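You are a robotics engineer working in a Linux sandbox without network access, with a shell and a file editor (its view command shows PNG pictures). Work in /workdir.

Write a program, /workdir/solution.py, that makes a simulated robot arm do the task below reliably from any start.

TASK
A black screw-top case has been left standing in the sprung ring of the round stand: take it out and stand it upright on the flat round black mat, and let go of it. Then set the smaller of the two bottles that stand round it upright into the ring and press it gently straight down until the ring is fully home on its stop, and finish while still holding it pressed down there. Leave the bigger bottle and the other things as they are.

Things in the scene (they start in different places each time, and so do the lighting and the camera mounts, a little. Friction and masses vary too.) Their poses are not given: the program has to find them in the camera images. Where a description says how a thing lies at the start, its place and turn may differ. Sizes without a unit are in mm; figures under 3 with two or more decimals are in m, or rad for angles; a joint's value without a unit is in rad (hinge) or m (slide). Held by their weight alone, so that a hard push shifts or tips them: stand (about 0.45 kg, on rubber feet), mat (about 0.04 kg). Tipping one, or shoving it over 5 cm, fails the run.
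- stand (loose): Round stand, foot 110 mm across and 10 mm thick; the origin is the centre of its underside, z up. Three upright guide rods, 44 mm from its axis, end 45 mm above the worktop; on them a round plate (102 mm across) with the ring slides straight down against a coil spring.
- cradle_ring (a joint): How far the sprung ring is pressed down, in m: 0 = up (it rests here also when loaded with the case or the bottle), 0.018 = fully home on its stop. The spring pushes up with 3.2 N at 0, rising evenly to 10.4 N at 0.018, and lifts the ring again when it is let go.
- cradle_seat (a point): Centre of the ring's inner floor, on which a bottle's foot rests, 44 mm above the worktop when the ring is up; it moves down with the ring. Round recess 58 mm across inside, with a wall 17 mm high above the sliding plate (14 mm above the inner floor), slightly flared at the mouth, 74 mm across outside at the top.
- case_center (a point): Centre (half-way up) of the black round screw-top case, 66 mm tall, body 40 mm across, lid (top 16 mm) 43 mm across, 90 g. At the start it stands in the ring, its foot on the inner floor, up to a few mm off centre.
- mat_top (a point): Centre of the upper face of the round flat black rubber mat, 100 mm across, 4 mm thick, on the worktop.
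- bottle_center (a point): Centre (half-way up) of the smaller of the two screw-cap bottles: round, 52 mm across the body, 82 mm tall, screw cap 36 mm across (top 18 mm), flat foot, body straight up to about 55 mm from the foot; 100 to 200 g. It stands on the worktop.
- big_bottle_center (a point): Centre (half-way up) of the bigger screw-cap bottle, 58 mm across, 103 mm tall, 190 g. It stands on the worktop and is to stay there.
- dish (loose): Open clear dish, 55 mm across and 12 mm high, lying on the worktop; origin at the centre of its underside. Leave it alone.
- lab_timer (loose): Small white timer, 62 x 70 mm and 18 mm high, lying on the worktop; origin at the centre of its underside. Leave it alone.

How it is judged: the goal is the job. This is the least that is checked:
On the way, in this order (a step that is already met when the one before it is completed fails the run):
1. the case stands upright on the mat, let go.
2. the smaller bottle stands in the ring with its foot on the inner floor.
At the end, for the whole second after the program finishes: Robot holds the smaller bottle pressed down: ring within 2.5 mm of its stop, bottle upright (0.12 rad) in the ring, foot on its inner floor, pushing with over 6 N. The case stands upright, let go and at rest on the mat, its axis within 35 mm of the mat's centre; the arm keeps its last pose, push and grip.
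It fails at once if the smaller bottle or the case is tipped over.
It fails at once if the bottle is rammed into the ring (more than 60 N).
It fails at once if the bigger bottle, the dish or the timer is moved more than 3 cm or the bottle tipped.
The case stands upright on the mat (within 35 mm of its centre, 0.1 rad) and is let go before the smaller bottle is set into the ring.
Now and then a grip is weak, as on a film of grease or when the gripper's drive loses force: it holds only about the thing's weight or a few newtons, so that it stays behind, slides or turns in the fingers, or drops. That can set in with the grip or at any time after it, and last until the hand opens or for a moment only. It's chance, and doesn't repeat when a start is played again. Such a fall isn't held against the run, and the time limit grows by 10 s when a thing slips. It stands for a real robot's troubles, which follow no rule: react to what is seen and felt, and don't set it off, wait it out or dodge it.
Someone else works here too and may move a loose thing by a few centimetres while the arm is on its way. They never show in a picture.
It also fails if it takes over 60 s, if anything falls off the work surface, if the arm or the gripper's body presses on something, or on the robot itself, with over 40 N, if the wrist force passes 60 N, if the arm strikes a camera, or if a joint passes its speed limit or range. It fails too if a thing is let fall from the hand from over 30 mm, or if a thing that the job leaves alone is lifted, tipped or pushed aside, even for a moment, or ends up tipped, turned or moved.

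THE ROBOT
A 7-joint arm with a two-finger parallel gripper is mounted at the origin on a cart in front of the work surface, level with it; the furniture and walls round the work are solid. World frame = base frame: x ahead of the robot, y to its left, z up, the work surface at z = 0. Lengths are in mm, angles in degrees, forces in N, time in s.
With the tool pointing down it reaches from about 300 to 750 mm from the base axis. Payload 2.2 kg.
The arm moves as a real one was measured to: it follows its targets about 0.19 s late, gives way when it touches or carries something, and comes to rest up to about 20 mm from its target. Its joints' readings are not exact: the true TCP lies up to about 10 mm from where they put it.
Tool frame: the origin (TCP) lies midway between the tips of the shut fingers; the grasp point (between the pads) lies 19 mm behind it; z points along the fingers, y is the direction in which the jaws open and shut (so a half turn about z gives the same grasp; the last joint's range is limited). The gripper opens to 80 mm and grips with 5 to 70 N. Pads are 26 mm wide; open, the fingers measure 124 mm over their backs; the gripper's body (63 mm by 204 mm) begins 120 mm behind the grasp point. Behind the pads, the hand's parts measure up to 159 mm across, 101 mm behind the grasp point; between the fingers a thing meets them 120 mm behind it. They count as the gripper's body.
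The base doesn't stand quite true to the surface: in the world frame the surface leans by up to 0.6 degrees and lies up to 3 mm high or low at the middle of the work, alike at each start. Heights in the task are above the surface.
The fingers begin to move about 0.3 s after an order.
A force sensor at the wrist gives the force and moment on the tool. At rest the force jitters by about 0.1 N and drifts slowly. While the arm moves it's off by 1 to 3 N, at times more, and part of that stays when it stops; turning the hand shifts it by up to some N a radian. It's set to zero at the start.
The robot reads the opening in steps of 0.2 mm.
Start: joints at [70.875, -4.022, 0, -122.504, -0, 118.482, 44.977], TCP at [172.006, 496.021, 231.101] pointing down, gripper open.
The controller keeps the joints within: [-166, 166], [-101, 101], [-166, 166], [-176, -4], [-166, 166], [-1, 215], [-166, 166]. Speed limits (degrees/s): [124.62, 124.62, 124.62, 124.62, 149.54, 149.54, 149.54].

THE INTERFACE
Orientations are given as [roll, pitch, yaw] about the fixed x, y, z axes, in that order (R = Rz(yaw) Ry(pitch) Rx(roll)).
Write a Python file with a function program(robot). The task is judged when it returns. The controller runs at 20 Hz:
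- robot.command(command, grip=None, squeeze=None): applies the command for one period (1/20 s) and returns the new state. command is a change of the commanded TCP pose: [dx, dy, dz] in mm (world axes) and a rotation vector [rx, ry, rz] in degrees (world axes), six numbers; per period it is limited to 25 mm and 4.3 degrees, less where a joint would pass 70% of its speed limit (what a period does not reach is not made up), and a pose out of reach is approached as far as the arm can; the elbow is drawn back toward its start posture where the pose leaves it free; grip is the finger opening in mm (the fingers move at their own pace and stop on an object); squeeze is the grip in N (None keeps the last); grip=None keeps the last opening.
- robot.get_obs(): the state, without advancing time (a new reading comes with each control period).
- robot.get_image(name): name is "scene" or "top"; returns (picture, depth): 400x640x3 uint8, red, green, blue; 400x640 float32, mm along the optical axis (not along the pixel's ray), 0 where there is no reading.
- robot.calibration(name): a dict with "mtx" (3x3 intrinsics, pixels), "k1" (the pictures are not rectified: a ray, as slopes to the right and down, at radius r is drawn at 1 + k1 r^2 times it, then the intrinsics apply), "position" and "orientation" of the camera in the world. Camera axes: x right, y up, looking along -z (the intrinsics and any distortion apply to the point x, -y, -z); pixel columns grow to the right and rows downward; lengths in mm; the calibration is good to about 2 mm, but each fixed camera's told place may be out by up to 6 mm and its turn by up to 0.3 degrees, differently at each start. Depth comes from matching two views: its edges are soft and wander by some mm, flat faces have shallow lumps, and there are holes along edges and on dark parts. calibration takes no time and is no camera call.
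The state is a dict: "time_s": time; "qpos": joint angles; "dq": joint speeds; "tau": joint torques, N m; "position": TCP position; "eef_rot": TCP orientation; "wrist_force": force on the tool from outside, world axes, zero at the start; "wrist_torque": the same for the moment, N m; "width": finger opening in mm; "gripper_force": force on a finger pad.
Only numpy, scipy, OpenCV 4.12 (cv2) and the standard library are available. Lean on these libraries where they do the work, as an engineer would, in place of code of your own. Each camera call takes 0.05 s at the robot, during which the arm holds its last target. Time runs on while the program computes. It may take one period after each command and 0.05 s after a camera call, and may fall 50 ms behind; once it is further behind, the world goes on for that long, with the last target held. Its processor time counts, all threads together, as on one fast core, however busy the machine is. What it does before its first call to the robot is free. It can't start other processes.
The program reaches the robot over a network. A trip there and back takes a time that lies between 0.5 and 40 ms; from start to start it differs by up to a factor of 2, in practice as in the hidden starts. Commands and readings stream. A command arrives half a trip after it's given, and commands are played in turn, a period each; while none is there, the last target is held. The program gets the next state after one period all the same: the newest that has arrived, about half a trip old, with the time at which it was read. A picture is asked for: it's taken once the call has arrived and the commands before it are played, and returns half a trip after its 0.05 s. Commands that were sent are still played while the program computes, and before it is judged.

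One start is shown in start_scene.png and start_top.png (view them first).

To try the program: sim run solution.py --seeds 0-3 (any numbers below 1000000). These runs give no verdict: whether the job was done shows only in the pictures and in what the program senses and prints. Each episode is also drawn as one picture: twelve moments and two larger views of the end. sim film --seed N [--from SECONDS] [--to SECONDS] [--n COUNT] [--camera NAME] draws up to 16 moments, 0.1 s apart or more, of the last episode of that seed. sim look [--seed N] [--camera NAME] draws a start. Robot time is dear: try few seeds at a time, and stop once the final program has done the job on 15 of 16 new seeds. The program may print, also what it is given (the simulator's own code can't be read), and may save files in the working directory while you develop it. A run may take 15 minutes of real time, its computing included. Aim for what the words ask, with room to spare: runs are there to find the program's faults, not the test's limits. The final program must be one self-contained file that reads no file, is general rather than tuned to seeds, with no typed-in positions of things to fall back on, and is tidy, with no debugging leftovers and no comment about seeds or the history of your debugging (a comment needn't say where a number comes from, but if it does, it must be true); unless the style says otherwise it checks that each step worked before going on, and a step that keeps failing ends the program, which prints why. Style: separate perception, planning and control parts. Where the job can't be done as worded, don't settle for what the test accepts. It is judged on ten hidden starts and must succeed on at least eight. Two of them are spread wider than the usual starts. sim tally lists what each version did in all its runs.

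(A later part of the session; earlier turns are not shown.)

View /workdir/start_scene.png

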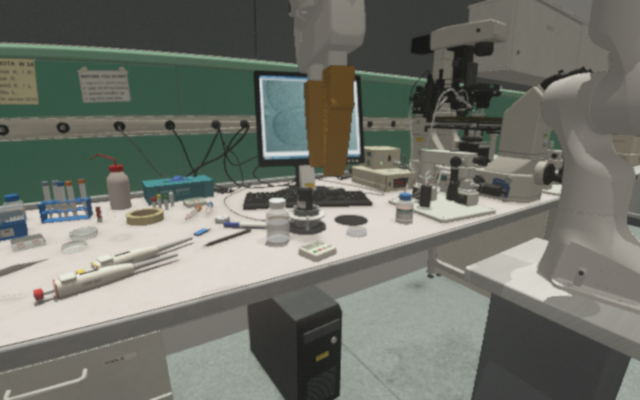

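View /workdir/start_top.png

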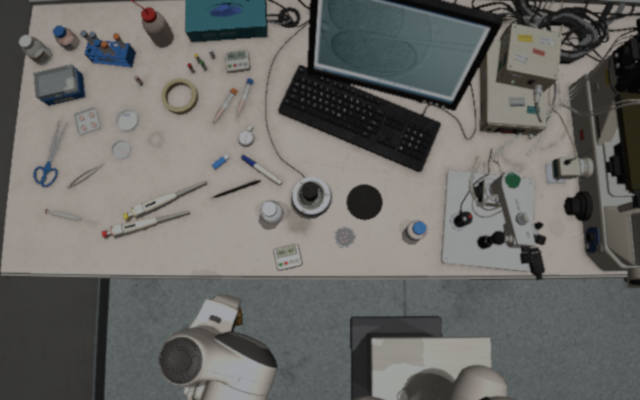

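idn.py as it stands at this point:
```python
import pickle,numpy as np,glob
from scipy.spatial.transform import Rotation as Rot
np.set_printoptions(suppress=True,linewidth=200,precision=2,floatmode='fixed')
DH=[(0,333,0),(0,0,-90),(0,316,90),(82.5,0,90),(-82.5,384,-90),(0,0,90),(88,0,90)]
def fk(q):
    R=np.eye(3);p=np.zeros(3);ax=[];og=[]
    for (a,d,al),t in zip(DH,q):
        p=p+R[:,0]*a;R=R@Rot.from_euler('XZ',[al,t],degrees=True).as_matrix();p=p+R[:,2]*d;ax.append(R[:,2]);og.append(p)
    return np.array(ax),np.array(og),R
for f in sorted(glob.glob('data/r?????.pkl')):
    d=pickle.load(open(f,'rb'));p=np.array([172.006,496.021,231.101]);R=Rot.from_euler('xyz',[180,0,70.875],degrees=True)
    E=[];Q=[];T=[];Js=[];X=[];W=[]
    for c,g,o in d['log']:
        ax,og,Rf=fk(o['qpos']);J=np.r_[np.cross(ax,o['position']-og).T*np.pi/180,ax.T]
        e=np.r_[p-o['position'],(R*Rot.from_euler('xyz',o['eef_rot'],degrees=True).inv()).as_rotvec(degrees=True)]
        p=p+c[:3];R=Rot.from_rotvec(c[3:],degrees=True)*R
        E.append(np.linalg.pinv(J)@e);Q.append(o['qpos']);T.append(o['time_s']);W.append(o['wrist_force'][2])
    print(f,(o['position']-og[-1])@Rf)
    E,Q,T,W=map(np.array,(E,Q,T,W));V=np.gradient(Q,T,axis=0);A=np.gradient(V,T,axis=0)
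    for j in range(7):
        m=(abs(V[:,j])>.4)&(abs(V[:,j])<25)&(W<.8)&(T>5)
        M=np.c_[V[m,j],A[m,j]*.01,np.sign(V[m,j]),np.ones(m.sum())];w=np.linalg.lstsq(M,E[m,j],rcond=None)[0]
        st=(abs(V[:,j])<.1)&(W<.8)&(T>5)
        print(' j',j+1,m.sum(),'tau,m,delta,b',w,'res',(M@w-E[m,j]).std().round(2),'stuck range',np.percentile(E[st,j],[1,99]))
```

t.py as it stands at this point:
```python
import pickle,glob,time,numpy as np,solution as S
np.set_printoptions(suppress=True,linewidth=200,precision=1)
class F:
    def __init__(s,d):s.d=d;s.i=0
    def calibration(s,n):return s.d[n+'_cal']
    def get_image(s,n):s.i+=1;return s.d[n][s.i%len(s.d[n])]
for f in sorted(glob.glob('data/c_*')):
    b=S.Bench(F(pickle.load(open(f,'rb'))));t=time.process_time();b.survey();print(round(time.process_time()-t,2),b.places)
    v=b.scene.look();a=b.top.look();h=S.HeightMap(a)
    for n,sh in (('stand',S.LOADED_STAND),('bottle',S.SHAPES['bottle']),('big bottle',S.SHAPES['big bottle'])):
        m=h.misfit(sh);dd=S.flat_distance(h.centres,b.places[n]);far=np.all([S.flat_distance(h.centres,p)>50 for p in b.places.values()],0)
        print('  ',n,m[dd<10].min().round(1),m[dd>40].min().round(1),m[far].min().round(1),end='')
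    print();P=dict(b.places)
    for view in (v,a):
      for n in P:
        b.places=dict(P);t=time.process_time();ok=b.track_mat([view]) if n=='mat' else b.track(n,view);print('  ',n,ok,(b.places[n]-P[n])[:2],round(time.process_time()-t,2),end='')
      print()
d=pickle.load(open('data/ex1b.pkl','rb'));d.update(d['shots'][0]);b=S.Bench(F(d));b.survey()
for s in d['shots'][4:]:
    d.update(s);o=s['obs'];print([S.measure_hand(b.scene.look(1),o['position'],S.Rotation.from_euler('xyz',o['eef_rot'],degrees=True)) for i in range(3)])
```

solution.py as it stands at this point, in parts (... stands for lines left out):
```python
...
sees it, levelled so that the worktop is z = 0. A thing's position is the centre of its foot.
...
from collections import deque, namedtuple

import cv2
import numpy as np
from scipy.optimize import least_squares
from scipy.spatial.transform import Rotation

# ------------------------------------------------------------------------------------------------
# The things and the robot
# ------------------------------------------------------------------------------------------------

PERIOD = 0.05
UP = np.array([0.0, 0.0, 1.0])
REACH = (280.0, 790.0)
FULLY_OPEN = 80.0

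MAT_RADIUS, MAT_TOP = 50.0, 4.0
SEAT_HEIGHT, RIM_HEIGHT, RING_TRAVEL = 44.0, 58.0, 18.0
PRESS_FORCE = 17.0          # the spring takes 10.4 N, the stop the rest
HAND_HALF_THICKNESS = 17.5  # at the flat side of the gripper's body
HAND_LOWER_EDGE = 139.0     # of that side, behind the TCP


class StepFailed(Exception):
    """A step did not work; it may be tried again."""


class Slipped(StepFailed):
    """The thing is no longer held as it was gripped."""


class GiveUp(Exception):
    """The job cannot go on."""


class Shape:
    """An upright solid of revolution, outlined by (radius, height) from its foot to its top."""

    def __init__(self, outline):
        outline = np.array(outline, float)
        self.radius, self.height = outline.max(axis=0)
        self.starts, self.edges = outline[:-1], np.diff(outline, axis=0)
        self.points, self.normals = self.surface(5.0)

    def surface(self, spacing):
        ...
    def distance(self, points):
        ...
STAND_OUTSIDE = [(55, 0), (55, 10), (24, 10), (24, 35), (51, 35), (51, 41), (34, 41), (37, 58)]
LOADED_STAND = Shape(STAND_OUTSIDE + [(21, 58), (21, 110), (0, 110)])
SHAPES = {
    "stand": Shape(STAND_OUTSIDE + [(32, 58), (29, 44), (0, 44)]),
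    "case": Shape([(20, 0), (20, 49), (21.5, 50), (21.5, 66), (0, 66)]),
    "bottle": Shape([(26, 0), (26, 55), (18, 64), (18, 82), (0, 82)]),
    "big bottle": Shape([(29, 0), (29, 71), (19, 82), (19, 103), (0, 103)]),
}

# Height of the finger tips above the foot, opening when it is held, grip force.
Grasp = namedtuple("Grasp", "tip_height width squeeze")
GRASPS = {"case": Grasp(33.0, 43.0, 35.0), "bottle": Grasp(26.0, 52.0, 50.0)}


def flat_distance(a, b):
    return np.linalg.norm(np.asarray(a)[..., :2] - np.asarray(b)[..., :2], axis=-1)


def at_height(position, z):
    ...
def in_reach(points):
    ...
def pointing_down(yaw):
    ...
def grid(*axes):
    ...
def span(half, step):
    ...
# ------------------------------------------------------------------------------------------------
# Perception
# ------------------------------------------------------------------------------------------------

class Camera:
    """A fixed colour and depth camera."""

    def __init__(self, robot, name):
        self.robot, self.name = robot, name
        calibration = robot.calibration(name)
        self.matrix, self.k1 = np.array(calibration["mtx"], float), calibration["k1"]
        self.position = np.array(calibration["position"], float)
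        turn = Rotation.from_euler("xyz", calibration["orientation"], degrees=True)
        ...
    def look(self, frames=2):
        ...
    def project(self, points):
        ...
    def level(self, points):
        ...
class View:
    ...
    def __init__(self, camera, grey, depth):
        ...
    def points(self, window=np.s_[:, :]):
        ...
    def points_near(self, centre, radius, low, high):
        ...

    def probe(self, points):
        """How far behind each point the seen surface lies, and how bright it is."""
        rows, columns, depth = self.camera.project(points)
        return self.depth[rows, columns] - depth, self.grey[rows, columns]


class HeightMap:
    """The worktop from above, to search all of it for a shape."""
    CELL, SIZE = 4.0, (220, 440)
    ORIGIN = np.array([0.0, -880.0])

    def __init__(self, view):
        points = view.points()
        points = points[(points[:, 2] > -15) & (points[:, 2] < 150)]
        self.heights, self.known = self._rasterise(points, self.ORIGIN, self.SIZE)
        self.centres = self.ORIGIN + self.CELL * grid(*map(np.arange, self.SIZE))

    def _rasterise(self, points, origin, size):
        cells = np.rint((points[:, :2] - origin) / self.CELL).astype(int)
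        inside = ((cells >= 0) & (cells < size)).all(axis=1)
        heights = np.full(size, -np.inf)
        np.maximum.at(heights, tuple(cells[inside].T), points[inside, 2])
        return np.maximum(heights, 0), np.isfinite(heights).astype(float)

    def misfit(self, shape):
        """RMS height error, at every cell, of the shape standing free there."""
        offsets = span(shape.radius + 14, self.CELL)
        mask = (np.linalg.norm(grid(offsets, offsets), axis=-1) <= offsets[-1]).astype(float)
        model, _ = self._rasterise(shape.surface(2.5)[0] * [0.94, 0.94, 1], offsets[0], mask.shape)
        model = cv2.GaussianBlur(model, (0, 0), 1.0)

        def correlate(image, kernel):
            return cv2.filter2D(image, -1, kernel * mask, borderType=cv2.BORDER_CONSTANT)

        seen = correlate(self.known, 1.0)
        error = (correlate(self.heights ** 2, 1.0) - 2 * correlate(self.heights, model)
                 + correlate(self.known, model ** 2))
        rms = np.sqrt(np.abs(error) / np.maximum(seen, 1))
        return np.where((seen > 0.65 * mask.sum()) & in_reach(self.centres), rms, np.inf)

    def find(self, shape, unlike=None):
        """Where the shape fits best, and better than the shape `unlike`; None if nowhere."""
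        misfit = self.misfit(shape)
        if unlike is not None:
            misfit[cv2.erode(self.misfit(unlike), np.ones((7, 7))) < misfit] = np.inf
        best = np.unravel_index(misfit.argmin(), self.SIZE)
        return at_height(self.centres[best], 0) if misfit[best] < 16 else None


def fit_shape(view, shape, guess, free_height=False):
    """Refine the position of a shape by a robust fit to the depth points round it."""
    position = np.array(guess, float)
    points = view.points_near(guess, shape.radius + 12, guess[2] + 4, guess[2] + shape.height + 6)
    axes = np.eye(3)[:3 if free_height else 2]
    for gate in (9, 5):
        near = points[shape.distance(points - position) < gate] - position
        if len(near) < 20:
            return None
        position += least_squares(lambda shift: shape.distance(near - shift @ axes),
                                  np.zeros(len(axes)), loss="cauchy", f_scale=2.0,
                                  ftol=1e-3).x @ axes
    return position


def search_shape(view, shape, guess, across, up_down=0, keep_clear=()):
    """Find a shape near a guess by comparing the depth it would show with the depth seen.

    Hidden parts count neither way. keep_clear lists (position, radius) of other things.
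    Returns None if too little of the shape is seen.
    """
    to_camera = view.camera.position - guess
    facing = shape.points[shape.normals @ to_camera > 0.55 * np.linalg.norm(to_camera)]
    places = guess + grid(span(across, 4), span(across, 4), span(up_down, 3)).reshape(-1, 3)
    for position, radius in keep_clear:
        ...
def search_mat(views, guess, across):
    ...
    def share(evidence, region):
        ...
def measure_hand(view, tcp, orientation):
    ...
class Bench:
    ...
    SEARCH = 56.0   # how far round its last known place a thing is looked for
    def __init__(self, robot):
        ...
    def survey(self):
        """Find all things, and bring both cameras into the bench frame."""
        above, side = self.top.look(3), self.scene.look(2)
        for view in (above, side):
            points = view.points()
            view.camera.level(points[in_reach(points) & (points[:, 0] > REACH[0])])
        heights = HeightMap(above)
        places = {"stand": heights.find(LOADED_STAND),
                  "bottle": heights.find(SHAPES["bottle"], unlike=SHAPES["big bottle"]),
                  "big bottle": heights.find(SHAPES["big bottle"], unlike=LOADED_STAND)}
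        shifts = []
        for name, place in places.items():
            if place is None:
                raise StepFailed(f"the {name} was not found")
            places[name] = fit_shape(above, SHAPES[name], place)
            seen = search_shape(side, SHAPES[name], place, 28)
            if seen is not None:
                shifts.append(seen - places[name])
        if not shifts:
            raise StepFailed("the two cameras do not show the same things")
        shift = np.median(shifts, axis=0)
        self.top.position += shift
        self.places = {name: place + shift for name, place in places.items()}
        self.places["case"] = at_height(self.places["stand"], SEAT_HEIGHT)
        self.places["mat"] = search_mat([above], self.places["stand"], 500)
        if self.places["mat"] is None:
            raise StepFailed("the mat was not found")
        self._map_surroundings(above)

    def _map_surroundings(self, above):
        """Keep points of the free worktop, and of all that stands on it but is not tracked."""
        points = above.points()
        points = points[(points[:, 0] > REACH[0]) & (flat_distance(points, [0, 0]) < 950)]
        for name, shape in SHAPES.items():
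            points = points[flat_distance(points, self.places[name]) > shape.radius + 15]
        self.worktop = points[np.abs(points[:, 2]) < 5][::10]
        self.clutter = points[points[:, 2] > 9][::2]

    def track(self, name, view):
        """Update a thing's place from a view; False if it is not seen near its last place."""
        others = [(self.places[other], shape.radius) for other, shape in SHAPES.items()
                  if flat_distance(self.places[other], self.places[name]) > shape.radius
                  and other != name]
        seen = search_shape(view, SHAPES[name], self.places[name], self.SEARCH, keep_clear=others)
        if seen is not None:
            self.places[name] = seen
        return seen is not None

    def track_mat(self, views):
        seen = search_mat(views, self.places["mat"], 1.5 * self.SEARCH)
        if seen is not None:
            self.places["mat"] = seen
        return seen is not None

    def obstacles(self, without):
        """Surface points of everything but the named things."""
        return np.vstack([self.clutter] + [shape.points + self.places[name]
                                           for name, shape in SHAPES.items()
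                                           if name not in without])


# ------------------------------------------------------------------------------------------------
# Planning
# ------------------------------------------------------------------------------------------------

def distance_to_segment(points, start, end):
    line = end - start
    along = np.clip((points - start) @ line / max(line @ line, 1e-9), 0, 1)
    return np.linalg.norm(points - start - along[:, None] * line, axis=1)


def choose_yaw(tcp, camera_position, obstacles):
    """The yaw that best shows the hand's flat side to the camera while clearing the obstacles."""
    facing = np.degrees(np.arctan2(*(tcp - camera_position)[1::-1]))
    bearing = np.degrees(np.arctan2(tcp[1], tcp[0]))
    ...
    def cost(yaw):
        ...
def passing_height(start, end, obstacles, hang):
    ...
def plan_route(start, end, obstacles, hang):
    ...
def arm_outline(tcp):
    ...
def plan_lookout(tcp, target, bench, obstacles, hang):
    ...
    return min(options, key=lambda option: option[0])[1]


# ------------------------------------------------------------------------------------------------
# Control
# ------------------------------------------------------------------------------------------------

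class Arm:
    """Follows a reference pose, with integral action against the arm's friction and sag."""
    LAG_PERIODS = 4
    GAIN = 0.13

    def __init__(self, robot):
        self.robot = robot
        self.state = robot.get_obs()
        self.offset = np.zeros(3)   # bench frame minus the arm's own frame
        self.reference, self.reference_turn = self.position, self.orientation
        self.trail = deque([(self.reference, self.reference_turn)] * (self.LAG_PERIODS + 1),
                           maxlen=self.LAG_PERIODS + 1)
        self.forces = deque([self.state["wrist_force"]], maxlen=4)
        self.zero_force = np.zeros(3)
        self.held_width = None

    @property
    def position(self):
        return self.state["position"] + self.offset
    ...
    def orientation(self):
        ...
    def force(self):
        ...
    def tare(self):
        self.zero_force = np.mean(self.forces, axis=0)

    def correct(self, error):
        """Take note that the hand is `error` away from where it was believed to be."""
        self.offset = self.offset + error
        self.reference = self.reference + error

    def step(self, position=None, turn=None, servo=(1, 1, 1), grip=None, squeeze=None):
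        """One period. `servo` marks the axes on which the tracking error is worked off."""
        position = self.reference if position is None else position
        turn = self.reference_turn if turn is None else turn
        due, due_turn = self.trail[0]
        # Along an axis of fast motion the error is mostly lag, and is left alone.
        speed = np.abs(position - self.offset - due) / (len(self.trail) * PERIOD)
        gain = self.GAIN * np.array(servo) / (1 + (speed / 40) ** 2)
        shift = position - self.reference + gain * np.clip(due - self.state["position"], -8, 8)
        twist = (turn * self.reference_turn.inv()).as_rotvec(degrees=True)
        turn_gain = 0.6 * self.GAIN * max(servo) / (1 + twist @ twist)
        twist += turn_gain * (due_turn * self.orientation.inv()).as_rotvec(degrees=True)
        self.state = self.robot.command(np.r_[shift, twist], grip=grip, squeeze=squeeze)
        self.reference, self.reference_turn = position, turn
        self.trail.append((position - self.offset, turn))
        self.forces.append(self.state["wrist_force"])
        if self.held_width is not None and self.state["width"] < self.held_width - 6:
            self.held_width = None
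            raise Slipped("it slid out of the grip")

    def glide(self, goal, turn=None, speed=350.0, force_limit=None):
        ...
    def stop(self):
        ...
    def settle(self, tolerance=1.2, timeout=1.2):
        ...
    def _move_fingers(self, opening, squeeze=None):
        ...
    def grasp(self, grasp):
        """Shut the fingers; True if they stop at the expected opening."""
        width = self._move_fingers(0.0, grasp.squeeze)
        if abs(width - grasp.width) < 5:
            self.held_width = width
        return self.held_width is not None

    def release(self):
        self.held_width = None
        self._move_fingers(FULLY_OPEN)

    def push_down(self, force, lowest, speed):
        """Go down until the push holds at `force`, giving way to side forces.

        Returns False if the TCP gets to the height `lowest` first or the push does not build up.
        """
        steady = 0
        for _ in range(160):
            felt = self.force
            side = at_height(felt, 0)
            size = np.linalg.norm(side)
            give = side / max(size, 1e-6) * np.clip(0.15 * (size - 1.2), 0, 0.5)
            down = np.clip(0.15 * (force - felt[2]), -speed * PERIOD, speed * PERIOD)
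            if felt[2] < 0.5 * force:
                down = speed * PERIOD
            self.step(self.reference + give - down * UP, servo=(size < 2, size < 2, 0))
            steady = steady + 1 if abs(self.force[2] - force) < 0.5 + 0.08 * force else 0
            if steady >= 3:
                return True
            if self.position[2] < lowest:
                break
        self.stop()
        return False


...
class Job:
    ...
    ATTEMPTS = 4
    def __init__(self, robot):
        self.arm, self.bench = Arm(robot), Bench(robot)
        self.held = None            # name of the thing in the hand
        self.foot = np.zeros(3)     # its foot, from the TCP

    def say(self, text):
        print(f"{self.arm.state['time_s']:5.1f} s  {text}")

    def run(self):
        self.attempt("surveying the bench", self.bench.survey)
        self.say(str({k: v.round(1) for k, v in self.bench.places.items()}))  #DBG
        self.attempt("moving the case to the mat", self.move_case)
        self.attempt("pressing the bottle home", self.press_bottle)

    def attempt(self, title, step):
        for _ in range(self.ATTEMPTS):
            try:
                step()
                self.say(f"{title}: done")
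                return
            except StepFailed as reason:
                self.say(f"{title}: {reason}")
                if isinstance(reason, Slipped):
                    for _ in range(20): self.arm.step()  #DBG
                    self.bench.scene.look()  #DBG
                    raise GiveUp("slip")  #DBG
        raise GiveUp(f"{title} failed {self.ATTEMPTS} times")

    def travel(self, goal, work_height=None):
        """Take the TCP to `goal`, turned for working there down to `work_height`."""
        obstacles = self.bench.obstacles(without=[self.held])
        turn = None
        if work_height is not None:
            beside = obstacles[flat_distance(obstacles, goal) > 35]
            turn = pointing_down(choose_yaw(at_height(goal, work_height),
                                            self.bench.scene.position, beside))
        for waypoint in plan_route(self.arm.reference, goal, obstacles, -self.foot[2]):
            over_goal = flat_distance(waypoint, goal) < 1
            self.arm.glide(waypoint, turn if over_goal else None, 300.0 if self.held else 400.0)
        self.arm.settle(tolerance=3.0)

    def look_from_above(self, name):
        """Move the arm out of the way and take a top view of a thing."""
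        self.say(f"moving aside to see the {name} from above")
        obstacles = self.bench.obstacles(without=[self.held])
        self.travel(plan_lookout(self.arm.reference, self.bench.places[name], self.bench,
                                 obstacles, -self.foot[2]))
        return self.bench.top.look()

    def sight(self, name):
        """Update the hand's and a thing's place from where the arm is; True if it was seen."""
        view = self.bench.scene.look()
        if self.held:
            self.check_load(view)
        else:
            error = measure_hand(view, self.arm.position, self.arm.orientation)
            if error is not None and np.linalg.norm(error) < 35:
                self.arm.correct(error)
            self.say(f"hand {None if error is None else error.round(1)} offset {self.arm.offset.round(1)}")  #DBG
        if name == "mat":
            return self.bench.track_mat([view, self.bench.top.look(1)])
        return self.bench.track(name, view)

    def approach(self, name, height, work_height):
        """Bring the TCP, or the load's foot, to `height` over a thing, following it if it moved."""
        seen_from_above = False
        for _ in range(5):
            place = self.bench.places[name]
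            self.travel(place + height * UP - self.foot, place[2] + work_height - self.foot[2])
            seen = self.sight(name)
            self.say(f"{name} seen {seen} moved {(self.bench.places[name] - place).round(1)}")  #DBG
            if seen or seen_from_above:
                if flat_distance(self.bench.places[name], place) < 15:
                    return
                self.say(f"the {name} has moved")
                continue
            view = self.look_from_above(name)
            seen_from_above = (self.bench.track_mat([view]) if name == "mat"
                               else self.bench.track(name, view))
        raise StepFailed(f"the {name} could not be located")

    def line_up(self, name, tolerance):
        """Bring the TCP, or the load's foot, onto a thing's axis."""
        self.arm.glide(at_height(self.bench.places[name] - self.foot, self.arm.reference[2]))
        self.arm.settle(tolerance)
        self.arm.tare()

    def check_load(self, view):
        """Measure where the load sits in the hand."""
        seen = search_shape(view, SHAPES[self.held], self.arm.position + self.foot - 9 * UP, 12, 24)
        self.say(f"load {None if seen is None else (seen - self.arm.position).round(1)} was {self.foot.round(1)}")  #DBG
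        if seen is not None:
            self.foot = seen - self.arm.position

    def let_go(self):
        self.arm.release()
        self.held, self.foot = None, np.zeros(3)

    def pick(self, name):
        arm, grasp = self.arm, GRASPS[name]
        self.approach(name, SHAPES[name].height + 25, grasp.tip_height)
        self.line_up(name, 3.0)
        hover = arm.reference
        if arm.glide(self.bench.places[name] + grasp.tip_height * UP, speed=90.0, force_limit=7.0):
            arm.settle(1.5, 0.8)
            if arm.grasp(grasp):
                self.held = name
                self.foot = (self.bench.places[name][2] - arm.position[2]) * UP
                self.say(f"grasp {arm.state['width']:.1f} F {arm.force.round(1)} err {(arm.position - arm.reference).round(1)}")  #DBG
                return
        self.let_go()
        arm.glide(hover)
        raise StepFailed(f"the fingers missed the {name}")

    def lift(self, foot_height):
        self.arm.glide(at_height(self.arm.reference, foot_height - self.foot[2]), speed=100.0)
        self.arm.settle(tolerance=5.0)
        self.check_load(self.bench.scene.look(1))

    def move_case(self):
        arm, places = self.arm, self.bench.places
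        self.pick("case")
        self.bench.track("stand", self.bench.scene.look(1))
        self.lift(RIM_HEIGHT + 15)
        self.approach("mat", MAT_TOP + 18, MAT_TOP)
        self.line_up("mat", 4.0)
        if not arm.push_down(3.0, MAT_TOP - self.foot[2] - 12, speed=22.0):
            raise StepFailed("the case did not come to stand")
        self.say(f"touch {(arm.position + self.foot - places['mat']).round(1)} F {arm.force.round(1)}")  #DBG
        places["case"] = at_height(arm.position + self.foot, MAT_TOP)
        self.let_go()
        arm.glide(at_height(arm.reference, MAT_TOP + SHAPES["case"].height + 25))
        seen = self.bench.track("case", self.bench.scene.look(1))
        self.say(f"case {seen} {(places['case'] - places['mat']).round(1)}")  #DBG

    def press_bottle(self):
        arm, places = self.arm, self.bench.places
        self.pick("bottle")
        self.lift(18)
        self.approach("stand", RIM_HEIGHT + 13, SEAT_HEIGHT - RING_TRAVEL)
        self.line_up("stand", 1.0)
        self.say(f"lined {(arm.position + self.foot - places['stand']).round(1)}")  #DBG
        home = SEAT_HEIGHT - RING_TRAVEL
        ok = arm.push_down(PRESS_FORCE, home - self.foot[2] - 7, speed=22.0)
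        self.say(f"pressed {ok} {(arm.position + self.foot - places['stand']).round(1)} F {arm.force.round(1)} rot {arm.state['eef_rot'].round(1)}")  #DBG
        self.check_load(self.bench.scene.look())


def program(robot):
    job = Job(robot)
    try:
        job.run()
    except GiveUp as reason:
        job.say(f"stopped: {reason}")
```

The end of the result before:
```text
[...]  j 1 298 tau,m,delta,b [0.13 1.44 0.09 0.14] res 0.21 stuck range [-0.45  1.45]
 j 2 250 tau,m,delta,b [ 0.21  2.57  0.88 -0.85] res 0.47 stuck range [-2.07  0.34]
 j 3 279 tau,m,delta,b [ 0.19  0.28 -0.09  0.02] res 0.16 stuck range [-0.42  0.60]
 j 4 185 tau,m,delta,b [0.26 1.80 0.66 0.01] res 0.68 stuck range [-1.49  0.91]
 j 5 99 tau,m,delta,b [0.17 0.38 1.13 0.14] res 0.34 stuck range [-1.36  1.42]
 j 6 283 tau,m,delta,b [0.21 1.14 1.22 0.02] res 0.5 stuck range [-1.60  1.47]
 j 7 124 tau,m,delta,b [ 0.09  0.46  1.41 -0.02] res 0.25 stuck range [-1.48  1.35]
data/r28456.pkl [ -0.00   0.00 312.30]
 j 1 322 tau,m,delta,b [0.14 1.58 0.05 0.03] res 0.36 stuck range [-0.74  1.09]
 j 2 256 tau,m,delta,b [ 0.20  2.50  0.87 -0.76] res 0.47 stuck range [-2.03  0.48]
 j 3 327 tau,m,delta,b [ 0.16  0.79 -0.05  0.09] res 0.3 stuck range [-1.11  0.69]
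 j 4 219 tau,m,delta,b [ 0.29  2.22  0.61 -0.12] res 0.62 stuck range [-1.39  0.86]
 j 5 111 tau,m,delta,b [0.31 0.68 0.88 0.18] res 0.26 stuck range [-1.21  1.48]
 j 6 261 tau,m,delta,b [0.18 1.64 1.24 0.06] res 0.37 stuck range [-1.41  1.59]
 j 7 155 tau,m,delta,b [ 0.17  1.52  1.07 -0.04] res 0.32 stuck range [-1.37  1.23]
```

```bash
cd /workdir; python3 - <<'E'
s=open('idn.py').read()
s=s.replace("E.append(np.linalg.pinv(J)@e);","Jm=np.r_[J[:3]*180/np.pi/1000,J[3:]];Js.append(Jm);E.append((Jm.T@np.diag([400,400,400,15,15,15])@Jm+np.diag([40,30,50,25,35,25,10]))@np.radians(np.linalg.pinv(J)@e));")
s=s.replace("    for j in range(7):","    E=E-np.array([(J.T@np.diag([37,37,37,2,2,2])@J+np.diag([4,6,5,5,3,2,1]))@np.radians(v) for J,v in zip(Js,V)]);W=W+100*(abs(V).max(1)>6)\n    for j in range(7):").replace(">.4)",">.25)")
open('idn.py','w').write(s)
E
python3 idn.py
```

```text
data/r26931.pkl [ -0.00   0.00 312.30]
 j 1 279 tau,m,delta,b [-0.12  5.48  0.38  0.55] res 0.31 stuck range [-3.53  2.49]
 j 2 160 tau,m,delta,b [ 0.02  4.89  0.90 -2.42] res 0.71 stuck range [-3.43 -1.54]
 j 3 290 tau,m,delta,b [ 0.29  5.49 -0.88  0.81] res 0.59 stuck range [-3.93  2.05]
 j 4 118 tau,m,delta,b [0.11 4.70 1.03 2.04] res 0.66 stuck range [0.27 3.81]
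 j 5 158 tau,m,delta,b [ 0.07 -0.15  0.54 -0.04] res 0.26 stuck range [-0.92  1.38]
 j 6 140 tau,m,delta,b [0.01 0.15 1.31 0.55] res 0.27 stuck range [-1.02  2.33]
 j 7 76 tau,m,delta,b [ 0.03  0.23  0.26 -0.02] res 0.05 stuck range [-0.44  0.19]
data/r28300.pkl [ -0.00   0.00 312.30]
 j 1 238 tau,m,delta,b [-0.15 11.08  0.07  0.17] res 0.31 stuck range [-0.92  1.35]
 j 2 146 tau,m,delta,b [ 0.04  4.66  0.76 -2.46] res 0.67 stuck range [-4.90 -0.31]
 j 3 249 tau,m,delta,b [ 0.32  4.75 -0.28 -0.18] res 0.56 stuck range [-3.48  6.11]
 j 4 147 tau,m,delta,b [-0.06  5.48  1.36  2.06] res 0.66 stuck range [-0.04  3.95]
 j 5 112 tau,m,delta,b [0.31 2.08 0.43 0.09] res 0.29 stuck range [-1.40  1.16]
 j 6 130 tau,m,delta,b [-0.02 -0.79  1.41  0.62] res 0.27 stuck range [-1.11  2.35]
 j 7 109 tau,m,delta,b [ 0.05  0.36  0.25 -0.03] res 0.04 stuck range [-0.30  0.33]
data/r28323.pkl [ -0.00   0.00 312.30]
 j 1 231 tau,m,delta,b [ 0.03  2.17 -0.12  0.04] res 0.44 stuck range [-0.63  2.02]
 j 2 169 tau,m,delta,b [-0.01  5.72  1.06 -2.49] res 0.63 stuck range [-3.75 -0.96]
 j 3 212 tau,m,delta,b [ 0.29  2.67 -0.19 -0.04] res 0.5 stuck range [-0.57  1.40]
 j 4 126 tau,m,delta,b [0.23 3.21 0.63 2.17] res 0.52 stuck range [0.43 3.76]
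 j 5 67 tau,m,delta,b [ 0.04 -2.94  0.92 -0.02] res 0.19 stuck range [-1.15  0.97]
 j 6 179 tau,m,delta,b [ 0.05 -0.06  1.05  0.69] res 0.28 stuck range [-0.91  2.02]
 j 7 66 tau,m,delta,b [ 0.02  0.60  0.35 -0.04] res 0.04 stuck range [-0.43  0.30]
data/r28456.pkl [ -0.00   0.00 312.30]
 j 1 252 tau,m,delta,b [-0.01  5.25  0.06  0.35] res 0.48 stuck range [-4.29  5.07]
 j 2 186 tau,m,delta,b [ 0.16  6.42  0.67 -2.33] res 0.7 stuck range [-4.56 -0.69]
 j 3 260 tau,m,delta,b [ 0.47  7.80 -0.27  0.47] res 1.04 stuck range [-3.44  1.92]
 j 4 156 tau,m,delta,b [0.17 4.17 1.04 2.18] res 0.62 stuck range [-0.15  3.75]
 j 5 128 tau,m,delta,b [0.34 0.87 0.75 0.10] res 0.23 stuck range [-1.18  1.84]
 j 6 194 tau,m,delta,b [ 0.01 -1.08  1.28  0.52] res 0.31 stuck range [-0.81  2.37]
 j 7 117 tau,m,delta,b [ 0.02  0.22  0.33 -0.05] res 0.03 stuck range [-0.36  0.29]
```

```bash
cd /workdir; python3 - <<'E'
s=open('solution.py').read()
def rep(a,b):
    global s
    assert s.count(a)==1,a
    s=s.replace(a,b)
def between(a,b,new):
    global s
    i=s.index(a);j=s.index(b,i);s=s[:i]+new+s[j:]
between("class HeightMap","def fit_shape",'''class HeightMap:
    """The worktop from above, to search all of it."""
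    CELL, SIZE = 4.0, (220, 440)
    ORIGIN = np.array([0.0, -880.0])
    CEILING = 150.0     # anything higher counts as hiding the worktop

    def __init__(self, view):
        points = view.points()
        points = points[(points[:, 2] > -15) & (points[:, 2] < self.CEILING)]
        self.heights, self.known = self._rasterise(points, self.ORIGIN, self.SIZE)
        self.centres = self.ORIGIN + self.CELL * grid(*map(np.arange, self.SIZE))

    def _rasterise(self, points, origin, size):
        cells = np.rint((points[:, :2] - origin) / self.CELL).astype(int)
        inside = ((cells >= 0) & (cells < size)).all(axis=1)
        heights = np.full(size, -np.inf)
        np.maximum.at(heights, tuple(cells[inside].T), points[inside, 2])
        return np.maximum(heights, 0), np.isfinite(heights).astype(float)

    def misfit(self, shape):
        """RMS height error, at every cell, of the shape standing free there."""
        offsets = span(shape.radius + 14, self.CELL)
        mask = (np.linalg.norm(grid(offsets, offsets), axis=-1) <= offsets[-1]).astype(float)

        def soften(image):
            return cv2.GaussianBlur(image, (0, 0), 1.5)

        def correlate(image, kernel):
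            return cv2.filter2D(image * self.known, -1, kernel * mask,
                                borderType=cv2.BORDER_CONSTANT)

        model = soften(self._rasterise(shape.surface(2.5)[0], offsets[0], mask.shape)[0])
        heights = soften(self.heights) / np.maximum(soften(self.known), 1e-3)
        seen = correlate(1.0, 1.0)
        error = (correlate(heights ** 2, 1.0) - 2 * correlate(heights, model)
                 + correlate(1.0, model ** 2))
        rms = np.sqrt(np.abs(error) / np.maximum(seen, 1))
        as_tall = np.abs(cv2.dilate(self.heights, np.ones((5, 5))) - shape.height - 2) < 9
        return np.where(as_tall & (seen > 0.65 * mask.sum()) & in_reach(self.centres), rms, np.inf)

    def find(self, shape):
        """Where the shape fits best; None if it fits nowhere."""
        misfit = self.misfit(shape)
        best = np.unravel_index(misfit.argmin(), self.SIZE)
        return at_height(self.centres[best], 0) if misfit[best] < 0.16 * shape.height else None

    def largest_unexplained(self, known_points, centre, radius):
        """Top points of the largest lump near `centre` that the known points do not account for."""
        expected = cv2.dilate(self._rasterise(known_points, self.ORIGIN, self.SIZE)[0],
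                              np.ones((5, 5)))
        new = ((self.heights > np.maximum(expected + 12, 26))
               & (flat_distance(self.centres, centre) < radius))
        new = cv2.medianBlur(new.astype(np.uint8), 3)
        count, labels, stats, _ = cv2.connectedComponentsWithStats(new)
        areas = stats[1:, cv2.CC_STAT_AREA]
        if count < 2 or areas.max() < 30:
            return None
        lump = labels == 1 + areas.argmax()
        return np.c_[self.centres[lump], self.heights[lump]]


''')
rep(''', unlike=SHAPES["big bottle"])''',")");rep(", unlike=LOADED_STAND)",")")
rep('''            if place is None:
                raise StepFailed(f"the {name} was not found")
            places[name] = fit_shape(above, SHAPES[name], place)
''','''            places[name] = None if place is None else fit_shape(above, SHAPES[name], place)
            if places[name] is None:
                raise StepFailed(f"the {name} was not found")
''')
between("    def track(self","    def track_mat",'''    def support_height(self, place):
        """The height of what a thing would stand on at this place."""
        if flat_distance(place, self.places["stand"]) < 25:
            return SEAT_HEIGHT
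        return MAT_TOP if flat_distance(place, self.places["mat"]) < MAT_RADIUS else 0.0

    def _update(self, name, seen):
        """Note a sighting. What stands in the ring goes along with the stand."""
        if seen is None:
            return False
        if name == "stand":
            for other in GRASPS:
                if self.places[other][2] == SEAT_HEIGHT:
                    self.places[other] = self.places[other] + seen - self.places[name]
        self.places[name] = seen
        return True

    def track(self, name, view):
        """Update a thing's place from a scene view; False if it is not seen near its last place."""
        others = [(self.places[other], shape.radius) for other, shape in SHAPES.items()
                  if flat_distance(self.places[other], self.places[name]) > shape.radius]
        return self._update(name, search_shape(view, SHAPES[name], self.places[name], self.SEARCH,
                                               keep_clear=others))

''')
between("    def track_mat","    def obstacles",'''    def track_mat(self, views):
        return self._update("mat", search_mat(views, self.places["mat"], 1.5 * self.SEARCH))

    def find_from_above(self, name, view):
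        """Update a thing's place from a top view, however far it has moved; False if not seen."""
        if name == "mat":
            return self.track_mat([view])
        heights, shape = HeightMap(view), SHAPES[name]
        if name == "stand":
            place = heights.find(shape)
            return place is not None and self._update(name, fit_shape(view, shape, place))
        lump = heights.largest_unexplained(self.obstacles(without=name), self.places[name], 250)
        if lump is None:
            return False
        top = np.percentile(lump[:, 2], 85)
        place = lump[lump[:, 2] > top - 12].mean(axis=0)
        place[2] = self.support_height(place)
        if top < place[2] + shape.height - 12:
            raise GiveUp(f"the {name} has fallen over")
        return self._update(name, place)

''')
rep('''everything but the named things''','everything but one thing')
rep('''                                           for name, shape in SHAPES.items()
                                           if name not in without])''','''                                           for name, shape in SHAPES.items() if name != without])''')
between("class Arm:","    def __init__",'''class FrictionModel:
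    """The arm as springs in joint and tool space, with dry friction in the joints (SI units)."""
    # Modified Denavit-Hartenberg a, d and alpha of each joint.
    LINKS = np.array([(0, 0.333, 0), (0, 0, -90), (0, 0.316, 90), (0.0825, 0, 90),
                      (-0.0825, 0.384, -90), (0, 0, 90), (0.088, 0, 90)])
    JOINT_STIFFNESS = np.diag([40.0, 30, 50, 25, 35, 25, 10])
    TOOL_STIFFNESS = np.diag([400.0, 400, 400, 15, 15, 15])
    FRICTION = np.array([0.2, 0.8, 0.2, 1.2, 0.7, 1.1, 0.2])
    FULL_AT = np.radians(0.2)   # joint error at which all of the friction is made up for
    TO_SI = np.array([1e-3] * 3 + [np.pi / 180] * 3)

    def jacobian(self, state):
        turns = Rotation.from_euler("XZ", np.c_[self.LINKS[:, 2], state["qpos"]], degrees=True)
        frame, origin, axes, origins = np.eye(3), np.zeros(3), [], []
        for (a, d, _), turn in zip(self.LINKS, turns.as_matrix()):
            origin = origin + frame @ ([a, 0, 0] + d * turn[:, 2])
            frame = frame @ turn
            axes.append(frame[:, 2])
            origins.append(origin)
        return np.c_[np.cross(axes, state["position"] / 1000 - np.array(origins)), axes].T

    def lead(self, state, error):
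        """The offset of the target that overcomes friction in working off a pose error."""
        jacobian = self.jacobian(state)
        joint_error = np.linalg.pinv(jacobian) @ (error * self.TO_SI)
        torque = self.FRICTION * np.clip(joint_error / self.FULL_AT, -1, 1)
        stiffness = self.JOINT_STIFFNESS + jacobian.T @ self.TOOL_STIFFNESS @ jacobian
        return jacobian @ np.linalg.solve(stiffness, torque) / self.TO_SI


class Arm:
    """Follows a reference pose, leading against friction and integrating away the sag."""
    LAG_PERIODS = 4
    GAIN = 0.08

''')
rep('''        self.held_width = None

    @property
    def position''','''        self.held_width = None
        self.friction, self.lead = FrictionModel(), np.zeros(6)

    @property
    def position''')
between("        due, due_turn =","        self.reference, self.reference_turn = position, turn",'''        move = np.r_[position - self.reference,
                     (turn * self.reference_turn.inv()).as_rotvec(degrees=True)]
        servo = np.r_[servo, [max(servo)] * 3]
        if servo.any():
            # In fast motion the error is mostly lag, and is left alone.
            speed = np.linalg.norm(position - self.offset - self.trail[0][0]) / (5 * PERIOD)
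            gain = self.GAIN / (1 + (speed / 50) ** 2 + move[3:] @ move[3:])
            move += gain * servo * np.clip(self._error(*self.trail[0]), -8, 8)
            lead = self.friction.lead(self.state, self._error(position - self.offset, turn))
            change = 0.6 * (lead - self.lead)
            self.lead += change
            move += change
        self.state = self.robot.command(move, grip=grip, squeeze=squeeze)
''')
rep("    def step(self",'''    def _error(self, position, turn):
        return np.r_[position - self.state["position"],
                     (turn * self.orientation.inv()).as_rotvec(degrees=True)]

    def step(self''')
rep("if abs(width - grasp.width) < 5:","if abs(width - grasp.width) < 3.5:")
rep("Grasp(33.0, 43.0, 35.0)","Grasp(33.0, 40.5, 35.0)");rep("Grasp(26.0, 52.0, 50.0)","Grasp(26.0, 49.5, 50.0)")
rep("opening when it is held,","opening when it is held in the soft pads,")
between("    def push_down","# ------------------------------------------------------------------------------------------------\n# The job",'''    def _sink(self, speed):
        """One period downward, giving way to side forces."""
        side = at_height(self.force, 0)
        size = np.linalg.norm(side)
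        excess = size - 1.2 - 0.15 * abs(self.force[2])
        give = side / max(size, 1e-6) * np.clip(0.15 * excess, 0, 0.5)
        self.step(self.reference + give - speed * PERIOD * UP, servo=(size < 1.5, size < 1.5, 0))

    def touch_down(self, force, lowest, speed=28.0):
        """Go down until the push reaches `force`; False if the TCP passes `lowest` first."""
        while self.force[2] < force:
            if self.position[2] < lowest or self.reference[2] < lowest - 40:
                return False
            self._sink(speed)
        return True

    def hold_push(self, force):
        """Bring the downward push to `force`; False if it does not come to rest there."""
        heights = deque(maxlen=6)
        for _ in range(50):
            self._sink(np.clip(4 * (force - self.force[2]), -15, 15))
            heights.append(self.position[2])
            if len(heights) == 6 and np.ptp(heights) < 0.3 and abs(self.force[2] - force) < 1.2:
                return True
        return False


''')
between("    def run(self)","def program",'''    def run(self):
        self.attempt("surveying the bench", self.bench.survey)
        self.say(str({k: v[:2].round().tolist() for k, v in self.bench.places.items()}))  #DBG
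        self.attempt("moving the case to the mat", self.move_case)
        self.attempt("pressing the bottle home", self.press_bottle)

    def attempt(self, title, step):
        for _ in range(self.ATTEMPTS):
            try:
                if self.held:
                    self.recover()
                step()
                self.say(f"{title}: done")
                return
            except StepFailed as reason:
                self.say(f"{title}: {reason}")
        raise GiveUp(f"{title} failed {self.ATTEMPTS} times")

    # Moving and looking

    def travel(self, goal, work_height=None):
        """Take the TCP to `goal`, turned for working there down to `work_height`."""
        obstacles = self.bench.obstacles(without=self.held)
        turn = None
        if work_height is not None:
            beside = obstacles[flat_distance(obstacles, goal) > 45]
            turn = pointing_down(choose_yaw(at_height(goal, work_height),
                                            self.bench.scene.position, beside))
        for waypoint in plan_route(self.arm.reference, goal, obstacles, -self.foot[2]):
            over_goal = flat_distance(waypoint, goal) < 1
            self.arm.glide(waypoint, turn if over_goal else None, 250.0 if self.held else 400.0)
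        self.arm.settle(tolerance=4.0)

    def locate_from_above(self, name):
        """Move the arm out of the top camera's way and find a thing; True if it was seen."""
        self.say(f"moving aside to see the {name} from above")
        if not self.held:
            self.arm.glide(at_height(self.arm.reference, HeightMap.CEILING + 15))
        self.travel(plan_lookout(self.arm.reference, self.bench.places[name], self.bench,
                                 self.bench.obstacles(without=self.held), -self.foot[2]))
        return self.bench.find_from_above(name, self.bench.top.look(3))

    def sight(self, name):
        """Update the hand's and a thing's place from where the arm is; True if it was seen."""
        view = self.bench.scene.look()
        self.arm.step()
        if self.held:
            self.measure_load(view)
        else:
            error = measure_hand(view, self.arm.position, self.arm.orientation)
            if error is not None and np.linalg.norm(error) < 35:
                self.arm.correct(error)
            self.say(f"hand {None if error is None else error.round(1)} offset {self.arm.offset.round(1)}")  #DBG
        stand_seen = self.bench.track("stand", view)
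        if name == "mat":
            return self.bench.track_mat([view, self.bench.top.look(1)])
        return stand_seen if name == "stand" else self.bench.track(name, view)

    def approach(self, name, height, work_height, tolerance):
        """Bring the TCP, or the load's foot, to `height` over a thing, following it if it moved."""
        arm, places = self.arm, self.bench.places
        seen_from_above = False
        for _ in range(4):
            expected = places[name]
            self.travel(expected + height * UP - self.foot,
                        expected[2] + work_height - self.foot[2])
            if not self.sight(name) and not seen_from_above:
                seen_from_above = self.locate_from_above(name)
            elif flat_distance(places[name], expected) > 15:
                self.say(f"the {name} has moved")
            else:
                self.say(f"{name} moved {(places[name] - expected).round(1)}")  #DBG
                arm.glide(at_height(places[name] - self.foot, arm.reference[2]))
                arm.settle(tolerance)
                arm.tare()
                self.say(f"lined {(arm.position - arm.reference).round(1)}")  #DBG
                return
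        raise StepFailed(f"the {name} could not be located")

    # Handling

    def measure_load(self, view):
        """Measure where the load sits in the hand, if it can be seen."""
        tcp = self.arm.position
        seen = search_shape(view, SHAPES[self.held], tcp + self.foot - 9 * UP, 12, 27)
        self.say(f"load {None if seen is None else (seen - self.arm.position).round(1)} was {self.foot.round(1)} F {self.arm.force.round(1)}")  #DBG
        if seen is not None:
            self.foot = seen - tcp

    def require_firm_hold(self):
        slide = -self.foot[2] - GRASPS[self.held].tip_height
        if abs(slide) > 14 or flat_distance(self.foot, [0, 0]) > 9:
            raise StepFailed(f"the {self.held} has shifted in the grip")

    def let_go(self, name):
        """Open the fingers and rise clear of the thing."""
        self.arm.release()
        self.held, self.foot = None, np.zeros(3)
        top = self.bench.places[name][2] + SHAPES[name].height
        self.arm.glide(at_height(self.arm.reference, max(top + 25, self.arm.reference[2])))

    def pick(self, name):
        arm, grasp = self.arm, GRASPS[name]
        self.approach(name, SHAPES[name].height + 25, grasp.tip_height, tolerance=3.0)
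        place = self.bench.places[name]
        if arm.glide(place + grasp.tip_height * UP, speed=100.0, force_limit=6.0):
            arm.settle(tolerance=2.0)
            if arm.grasp(grasp):
                self.held, self.foot = name, (place[2] - arm.position[2]) * UP
                self.say(f"grasp {arm.state['width']:.1f} {arm.state['gripper_force']:.1f} F {arm.force.round(1)} err {(arm.position - arm.reference).round(1)}")  #DBG
                return
        self.let_go(name)
        raise StepFailed(f"the fingers missed the {name}")

    def lift(self):
        """Raise the load a little and check that it came along."""
        arm = self.arm
        arm.glide(arm.reference + 28 * UP, speed=80.0)
        arm.settle(tolerance=6.0)
        weight = arm.zero_force[2] - np.mean(arm.forces, axis=0)[2]
        self.measure_load(self.bench.scene.look(1))
        self.say(f"weight {weight:.2f}")  #DBG
        self.require_firm_hold()

    def set_down(self, support):
        """Lower the load onto a surface at height `support` and let go of it."""
        arm, name = self.arm, self.held
        if not arm.touch_down(2.2, lowest=support - self.foot[2] - 14):
            raise StepFailed(f"the {name} did not come to stand")
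        self.say(f"touch {(arm.position + self.foot).round(1)} F {arm.force.round(1)}")  #DBG
        arm.stop()
        self.bench.places[name] = at_height(arm.position + self.foot, support)
        self.let_go(name)

    def recover(self):
        """After a failed step, get the load standing free at a known place."""
        arm, bench, name = self.arm, self.bench, self.held
        if not arm.still_holds():
            bench.places[name] = at_height(arm.position, bench.support_height(arm.position))
            self.let_go(name)
            in_ring = bench.places[name][2] == SEAT_HEIGHT
            if not (in_ring and bench.track(name, bench.scene.look())):
                self.locate_from_above(name)
            return
        if arm.held_width < GRASPS[name].width - 8:
            self.foot = (10 - SHAPES[name].height) * UP     # caught by its narrow top
        self.measure_load(bench.scene.look())
        foot = arm.position + self.foot
        in_ring = flat_distance(foot, bench.places["stand"]) < 10 and foot[2] < RIM_HEIGHT - 7
        place = at_height(foot, SEAT_HEIGHT) if in_ring else bench.places[name]
        if flat_distance(foot, place) > 10:
            self.travel(place + 25 * UP - self.foot)
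        if (arm.position + self.foot)[2] > place[2] + 5:
            arm.tare()
            self.set_down(place[2])
        else:
            arm.glide(arm.reference + max(0.0, place[2] - foot[2]) * UP, speed=40.0)
            bench.places[name] = place
            self.let_go(name)

    # The two halves of the job

    def move_case(self):
        bench = self.bench
        self.pick("case")
        self.lift()
        self.approach("mat", MAT_TOP + 20, MAT_TOP, tolerance=4.0)
        self.set_down(MAT_TOP)
        view = bench.scene.look()
        bench.track_mat([view])
        if not (bench.track("case", view) or self.locate_from_above("case")):
            raise StepFailed("the case is not to be seen on the mat")
        self.say(f"case {(bench.places['case'] - bench.places['mat']).round(1)}")  #DBG
        if flat_distance(bench.places["case"], bench.places["mat"]) > 25:
            raise StepFailed("the case stands off the middle of the mat")

    def press_bottle(self):
        arm = self.arm
        home = SEAT_HEIGHT - RING_TRAVEL
        self.pick("bottle")
        if self.bench.places["bottle"][2] != SEAT_HEIGHT:
            self.lift()
            self.approach("stand", RIM_HEIGHT + 14, home, tolerance=1.2)
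            self.require_firm_hold()
        if not arm.touch_down(2.0, lowest=SEAT_HEIGHT - self.foot[2] - 12):
            raise StepFailed("the bottle did not meet the ring's floor")
        touched = arm.position[2]
        self.say(f"touch {(arm.position + self.foot - self.bench.places['stand']).round(1)} F {arm.force.round(1)}")  #DBG
        if not (arm.touch_down(PRESS_FORCE - 4, lowest=touched - RING_TRAVEL - 20)
                and arm.hold_push(PRESS_FORCE)):
            raise StepFailed("the push did not build up")
        self.say(f"stroke {touched - arm.position[2]:.1f} {(arm.position + self.foot - self.bench.places['stand']).round(1)} F {arm.force.round(1)}")  #DBG
        self.measure_load(self.bench.scene.look())


''')
rep('''    def release(self):''','''    def still_holds(self):
        """Stop, let the fingers come to rest, and tell whether anything is left between them."""
        self.held_width = None
        self.stop()
        width = self._move_fingers(0.0)
        if width > 15:
            self.held_width = width
        return self.held_width is not None

    def release(self):''')
between("class Slipped","class GiveUp","")
rep('raise Slipped("it slid out of the grip")','raise StepFailed("the load slid out of the grip")')
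open('solution.py','w').write(s)
t=open('t.py').read()
t=t.replace("ok=b.track_mat([view]) if","ok=b.find_from_above(n,view) if view is a else b.track_mat([view]) if")
open('t.py','w').write(t)
E
OMP_NUM_THREADS=1 python3 t.py
```

```text
0.25 {'stand': array([525.6, 322.7,   0. ]), 'bottle': array([638.6, 247.3,   0. ]), 'big bottle': array([498.7, 454. ,   0. ]), 'case': array([525.6, 322.7,  44. ]), 'mat': array([471.6,  63.2,   0. ])}
   stand 4.8 20.4 31.1   bottle 4.7 25.0 25.0   big bottle 7.8 20.7 20.7
   stand True [-1.5 -0.7] 0.02   bottle False [0. 0.] 0.01   big bottle True [1.8 0.4] 0.02   case True [-2.7 -2.3] 0.01   mat True [-3.   1.5] 0.0
   stand False [0. 0.] 0.04   bottle True [-2.8  0.6] 0.03   big bottle True [1.3 1.3] 0.03   case True [-3.2 -2. ] 0.03   mat True [0. 0.] 0.0
0.24 {'stand': array([509.3, 244. ,   0. ]), 'bottle': array([411.1,  47.8,   0. ]), 'big bottle': array([490.8, 429.7,   0. ]), 'case': array([509.3, 244. ,  44. ]), 'mat': array([618.8, 316. ,   0. ])}
   stand 6.0 23.0 28.0   bottle 5.3 23.8 23.8   big bottle 7.0 25.4 29.8
   stand True [-2.4 -0.1] 0.02   bottle True [0.8 0.5] 0.01   big bottle True [ 0.2 -1.7] 0.02   case True [3.  1.5] 0.01   mat True [-5.6  9.4] 0.0
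   stand False [0. 0.] 0.04   bottle True [-0.8  1.4] 0.02   big bottle True [-0.9 -0.1] 0.02   case True [1.8 1.8] 0.02   mat True [1.5 0. ] 0.0
0.23 {'stand': array([484. , 296.4,   0. ]), 'bottle': array([557.9, 108.5,   0. ]), 'big bottle': array([481. , 471.3,   0. ]), 'case': array([484. , 296.4,  44. ]), 'mat': array([613. , 276.9,   0. ])}
   stand 3.7 22.5 30.7   bottle 5.7 13.6 13.6   big bottle 6.6 26.6 28.4
   stand True [-2.  -1.1] 0.03   bottle True [-0.5  1.4] 0.01   big bottle True [ 1.8 -1.1] 0.02   case True [-4.1  0. ] 0.01   mat True [-8.4  1.8] 0.0
   stand False [0. 0.] 0.03   bottle True [-2.9  2.7] 0.02   big bottle True [-1.2  0.5] 0.02   case True [-5.5 -1.2] 0.02   mat True [0. 0.] 0.0
0.22 {'stand': array([519.5, 281.3,   0. ]), 'bottle': array([483.3, 535.6,   0. ]), 'big bottle': array([633.2, 307.9,   0. ]), 'case': array([519.5, 281.3,  44. ]), 'mat': array([444.5, 117.8,   0. ])}
   stand 5.2 21.9 30.2   bottle 5.6 22.6 22.6   big bottle 8.0 22.2 22.2
   stand True [-0.3 -0. ] 0.02   bottle True [-0.4 -1.5] 0.02   big bottle True [0.7 1.5] 0.02   case True [2.7 2. ] 0.01   mat True [-2.  2.] 0.0
   stand False [0. 0.] 0.03   bottle True [-2.1 -0.8] 0.02   big bottle True [-1.7  0.6] 0.02   case True [0.5 0.7] 0.02   mat True [-1.5  0. ] 0.0
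0.23 {'stand': array([571.9, 176.1,   0. ]), 'bottle': array([608.5, 355. ,   0. ]), 'big bottle': array([448., 129.,   0.]), 'case': array([571.9, 176.1,  44. ]), 'mat': array([507.9, 306.1,   0. ])}
   stand 3.0 21.1 27.2   bottle 5.3 27.1 27.1   big bottle 6.5 30.3 30.3
   stand True [-0.1 -0. ] 0.02   bottle True [-1.3 -0.1] 0.01   big bottle True [4.2 0.6] 0.02   case True [-0.5 -0.7] 0.01   mat True [-4.  2.] 0.0
   stand False [0. 0.] 0.03   bottle True [-4.  -0.7] 0.02   big bottle True [0.5 0.8] 0.02   case True [-2.7  1.5] 0.02   mat True [0. 0.] 0.0
0.21 {'stand': array([449. , 260.4,   0. ]), 'bottle': array([360.9, 357.3,   0. ]), 'big bottle': array([641. , 299.6,   0. ]), 'case': array([449. , 260.4,  44. ]), 'mat': array([566. , 147.9,   0. ])}
   stand 5.8 20.9 32.6   bottle 5.6 20.0 20.0   big bottle 7.5 31.3 31.3
   stand True [-2.5 -2.4] 0.02   bottle True [0.  0.4] 0.01   big bottle True [ 1.5 -0.5] 0.02   case True [ 1.5 -0.3] 0.01   mat False [0. 0.] 0.0
   stand False [0. 0.] 0.03   bottle True [-1.6 -0.8] 0.02   big bottle True [-1.5  1.1] 0.02   case True [0.  1.1] 0.02   mat True [0. 0.] 0.0
0.21 {'stand': array([459.1, 214.8,   0. ]), 'bottle': array([415.4, 388.7,   0. ]), 'big bottle': array([608.3, 335.6,   0. ]), 'case': array([459.1, 214.8,  44. ]), 'mat': array([510.1,  78.3,   0. ])}
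   stand 4.0 20.4 30.3   bottle 4.1 24.7 24.7   big bottle 7.7 22.9 22.9
   stand True [-0.  -0.2] 0.02   bottle True [ 1.9 -0.3] 0.01   big bottle True [-0.5  2.2] 0.02   case True [-3.3  1.8] 0.01   mat True [-1.2  9.6] 0.0
   stand False [0. 0.] 0.03   bottle True [-0.6 -0. ] 0.02   big bottle True [-1.4 -0.6] 0.02   case True [-5.4  1. ] 0.02   mat True [0.  1.5] 0.0
0.21 {'stand': array([504. , 219.8,   0. ]), 'bottle': array([564.1, 115.4,   0. ]), 'big bottle': array([599.2, 308.9,   0. ]), 'case': array([504. , 219.8,  44. ]), 'mat': array([397.5, 452.3,   0. ])}
   stand 4.5 20.1 28.8   bottle 4.2 28.1 28.1   big bottle 8.2 21.0 21.0
   stand True [-2.3 -0.4] 0.02   bottle True [2. 3.] 0.01   big bottle True [ 0.3 -0.3] 0.01   case True [-2.   4.5] 0.01   mat True [0. 0.] 0.0
   stand False [0. 0.] 0.03   bottle True [-2.1  2.6] 0.02   big bottle True [-0.3  1.9] 0.02   case True [-3.7  6.7] 0.02   mat True [0. 0.] 0.0
[array([-6.2,  0.2, -6.2]), array([-5.7,  0.7, -6. ]), array([-5.7,  0.8, -6.5])]
[array([-7. , -1. , -5.8]), array([-6.7, -0.6, -5.3]), array([-7. , -1.1, -5.9])]
[array([-7.1, -1.5, -1.5]), array([-7.3, -1.3, -0.7]), array([-7.9, -1.7, -1.4])]
[array([-6. ,  2.1, -8.1]), array([-6.1,  1.7, -7.3]), array([-5.8,  2.2, -6.7])]
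[array([-6.5, -0.1, -7.5]), array([-6.5, -0.6, -7.5]), array([-6.2,  0.3, -7.6])]
```

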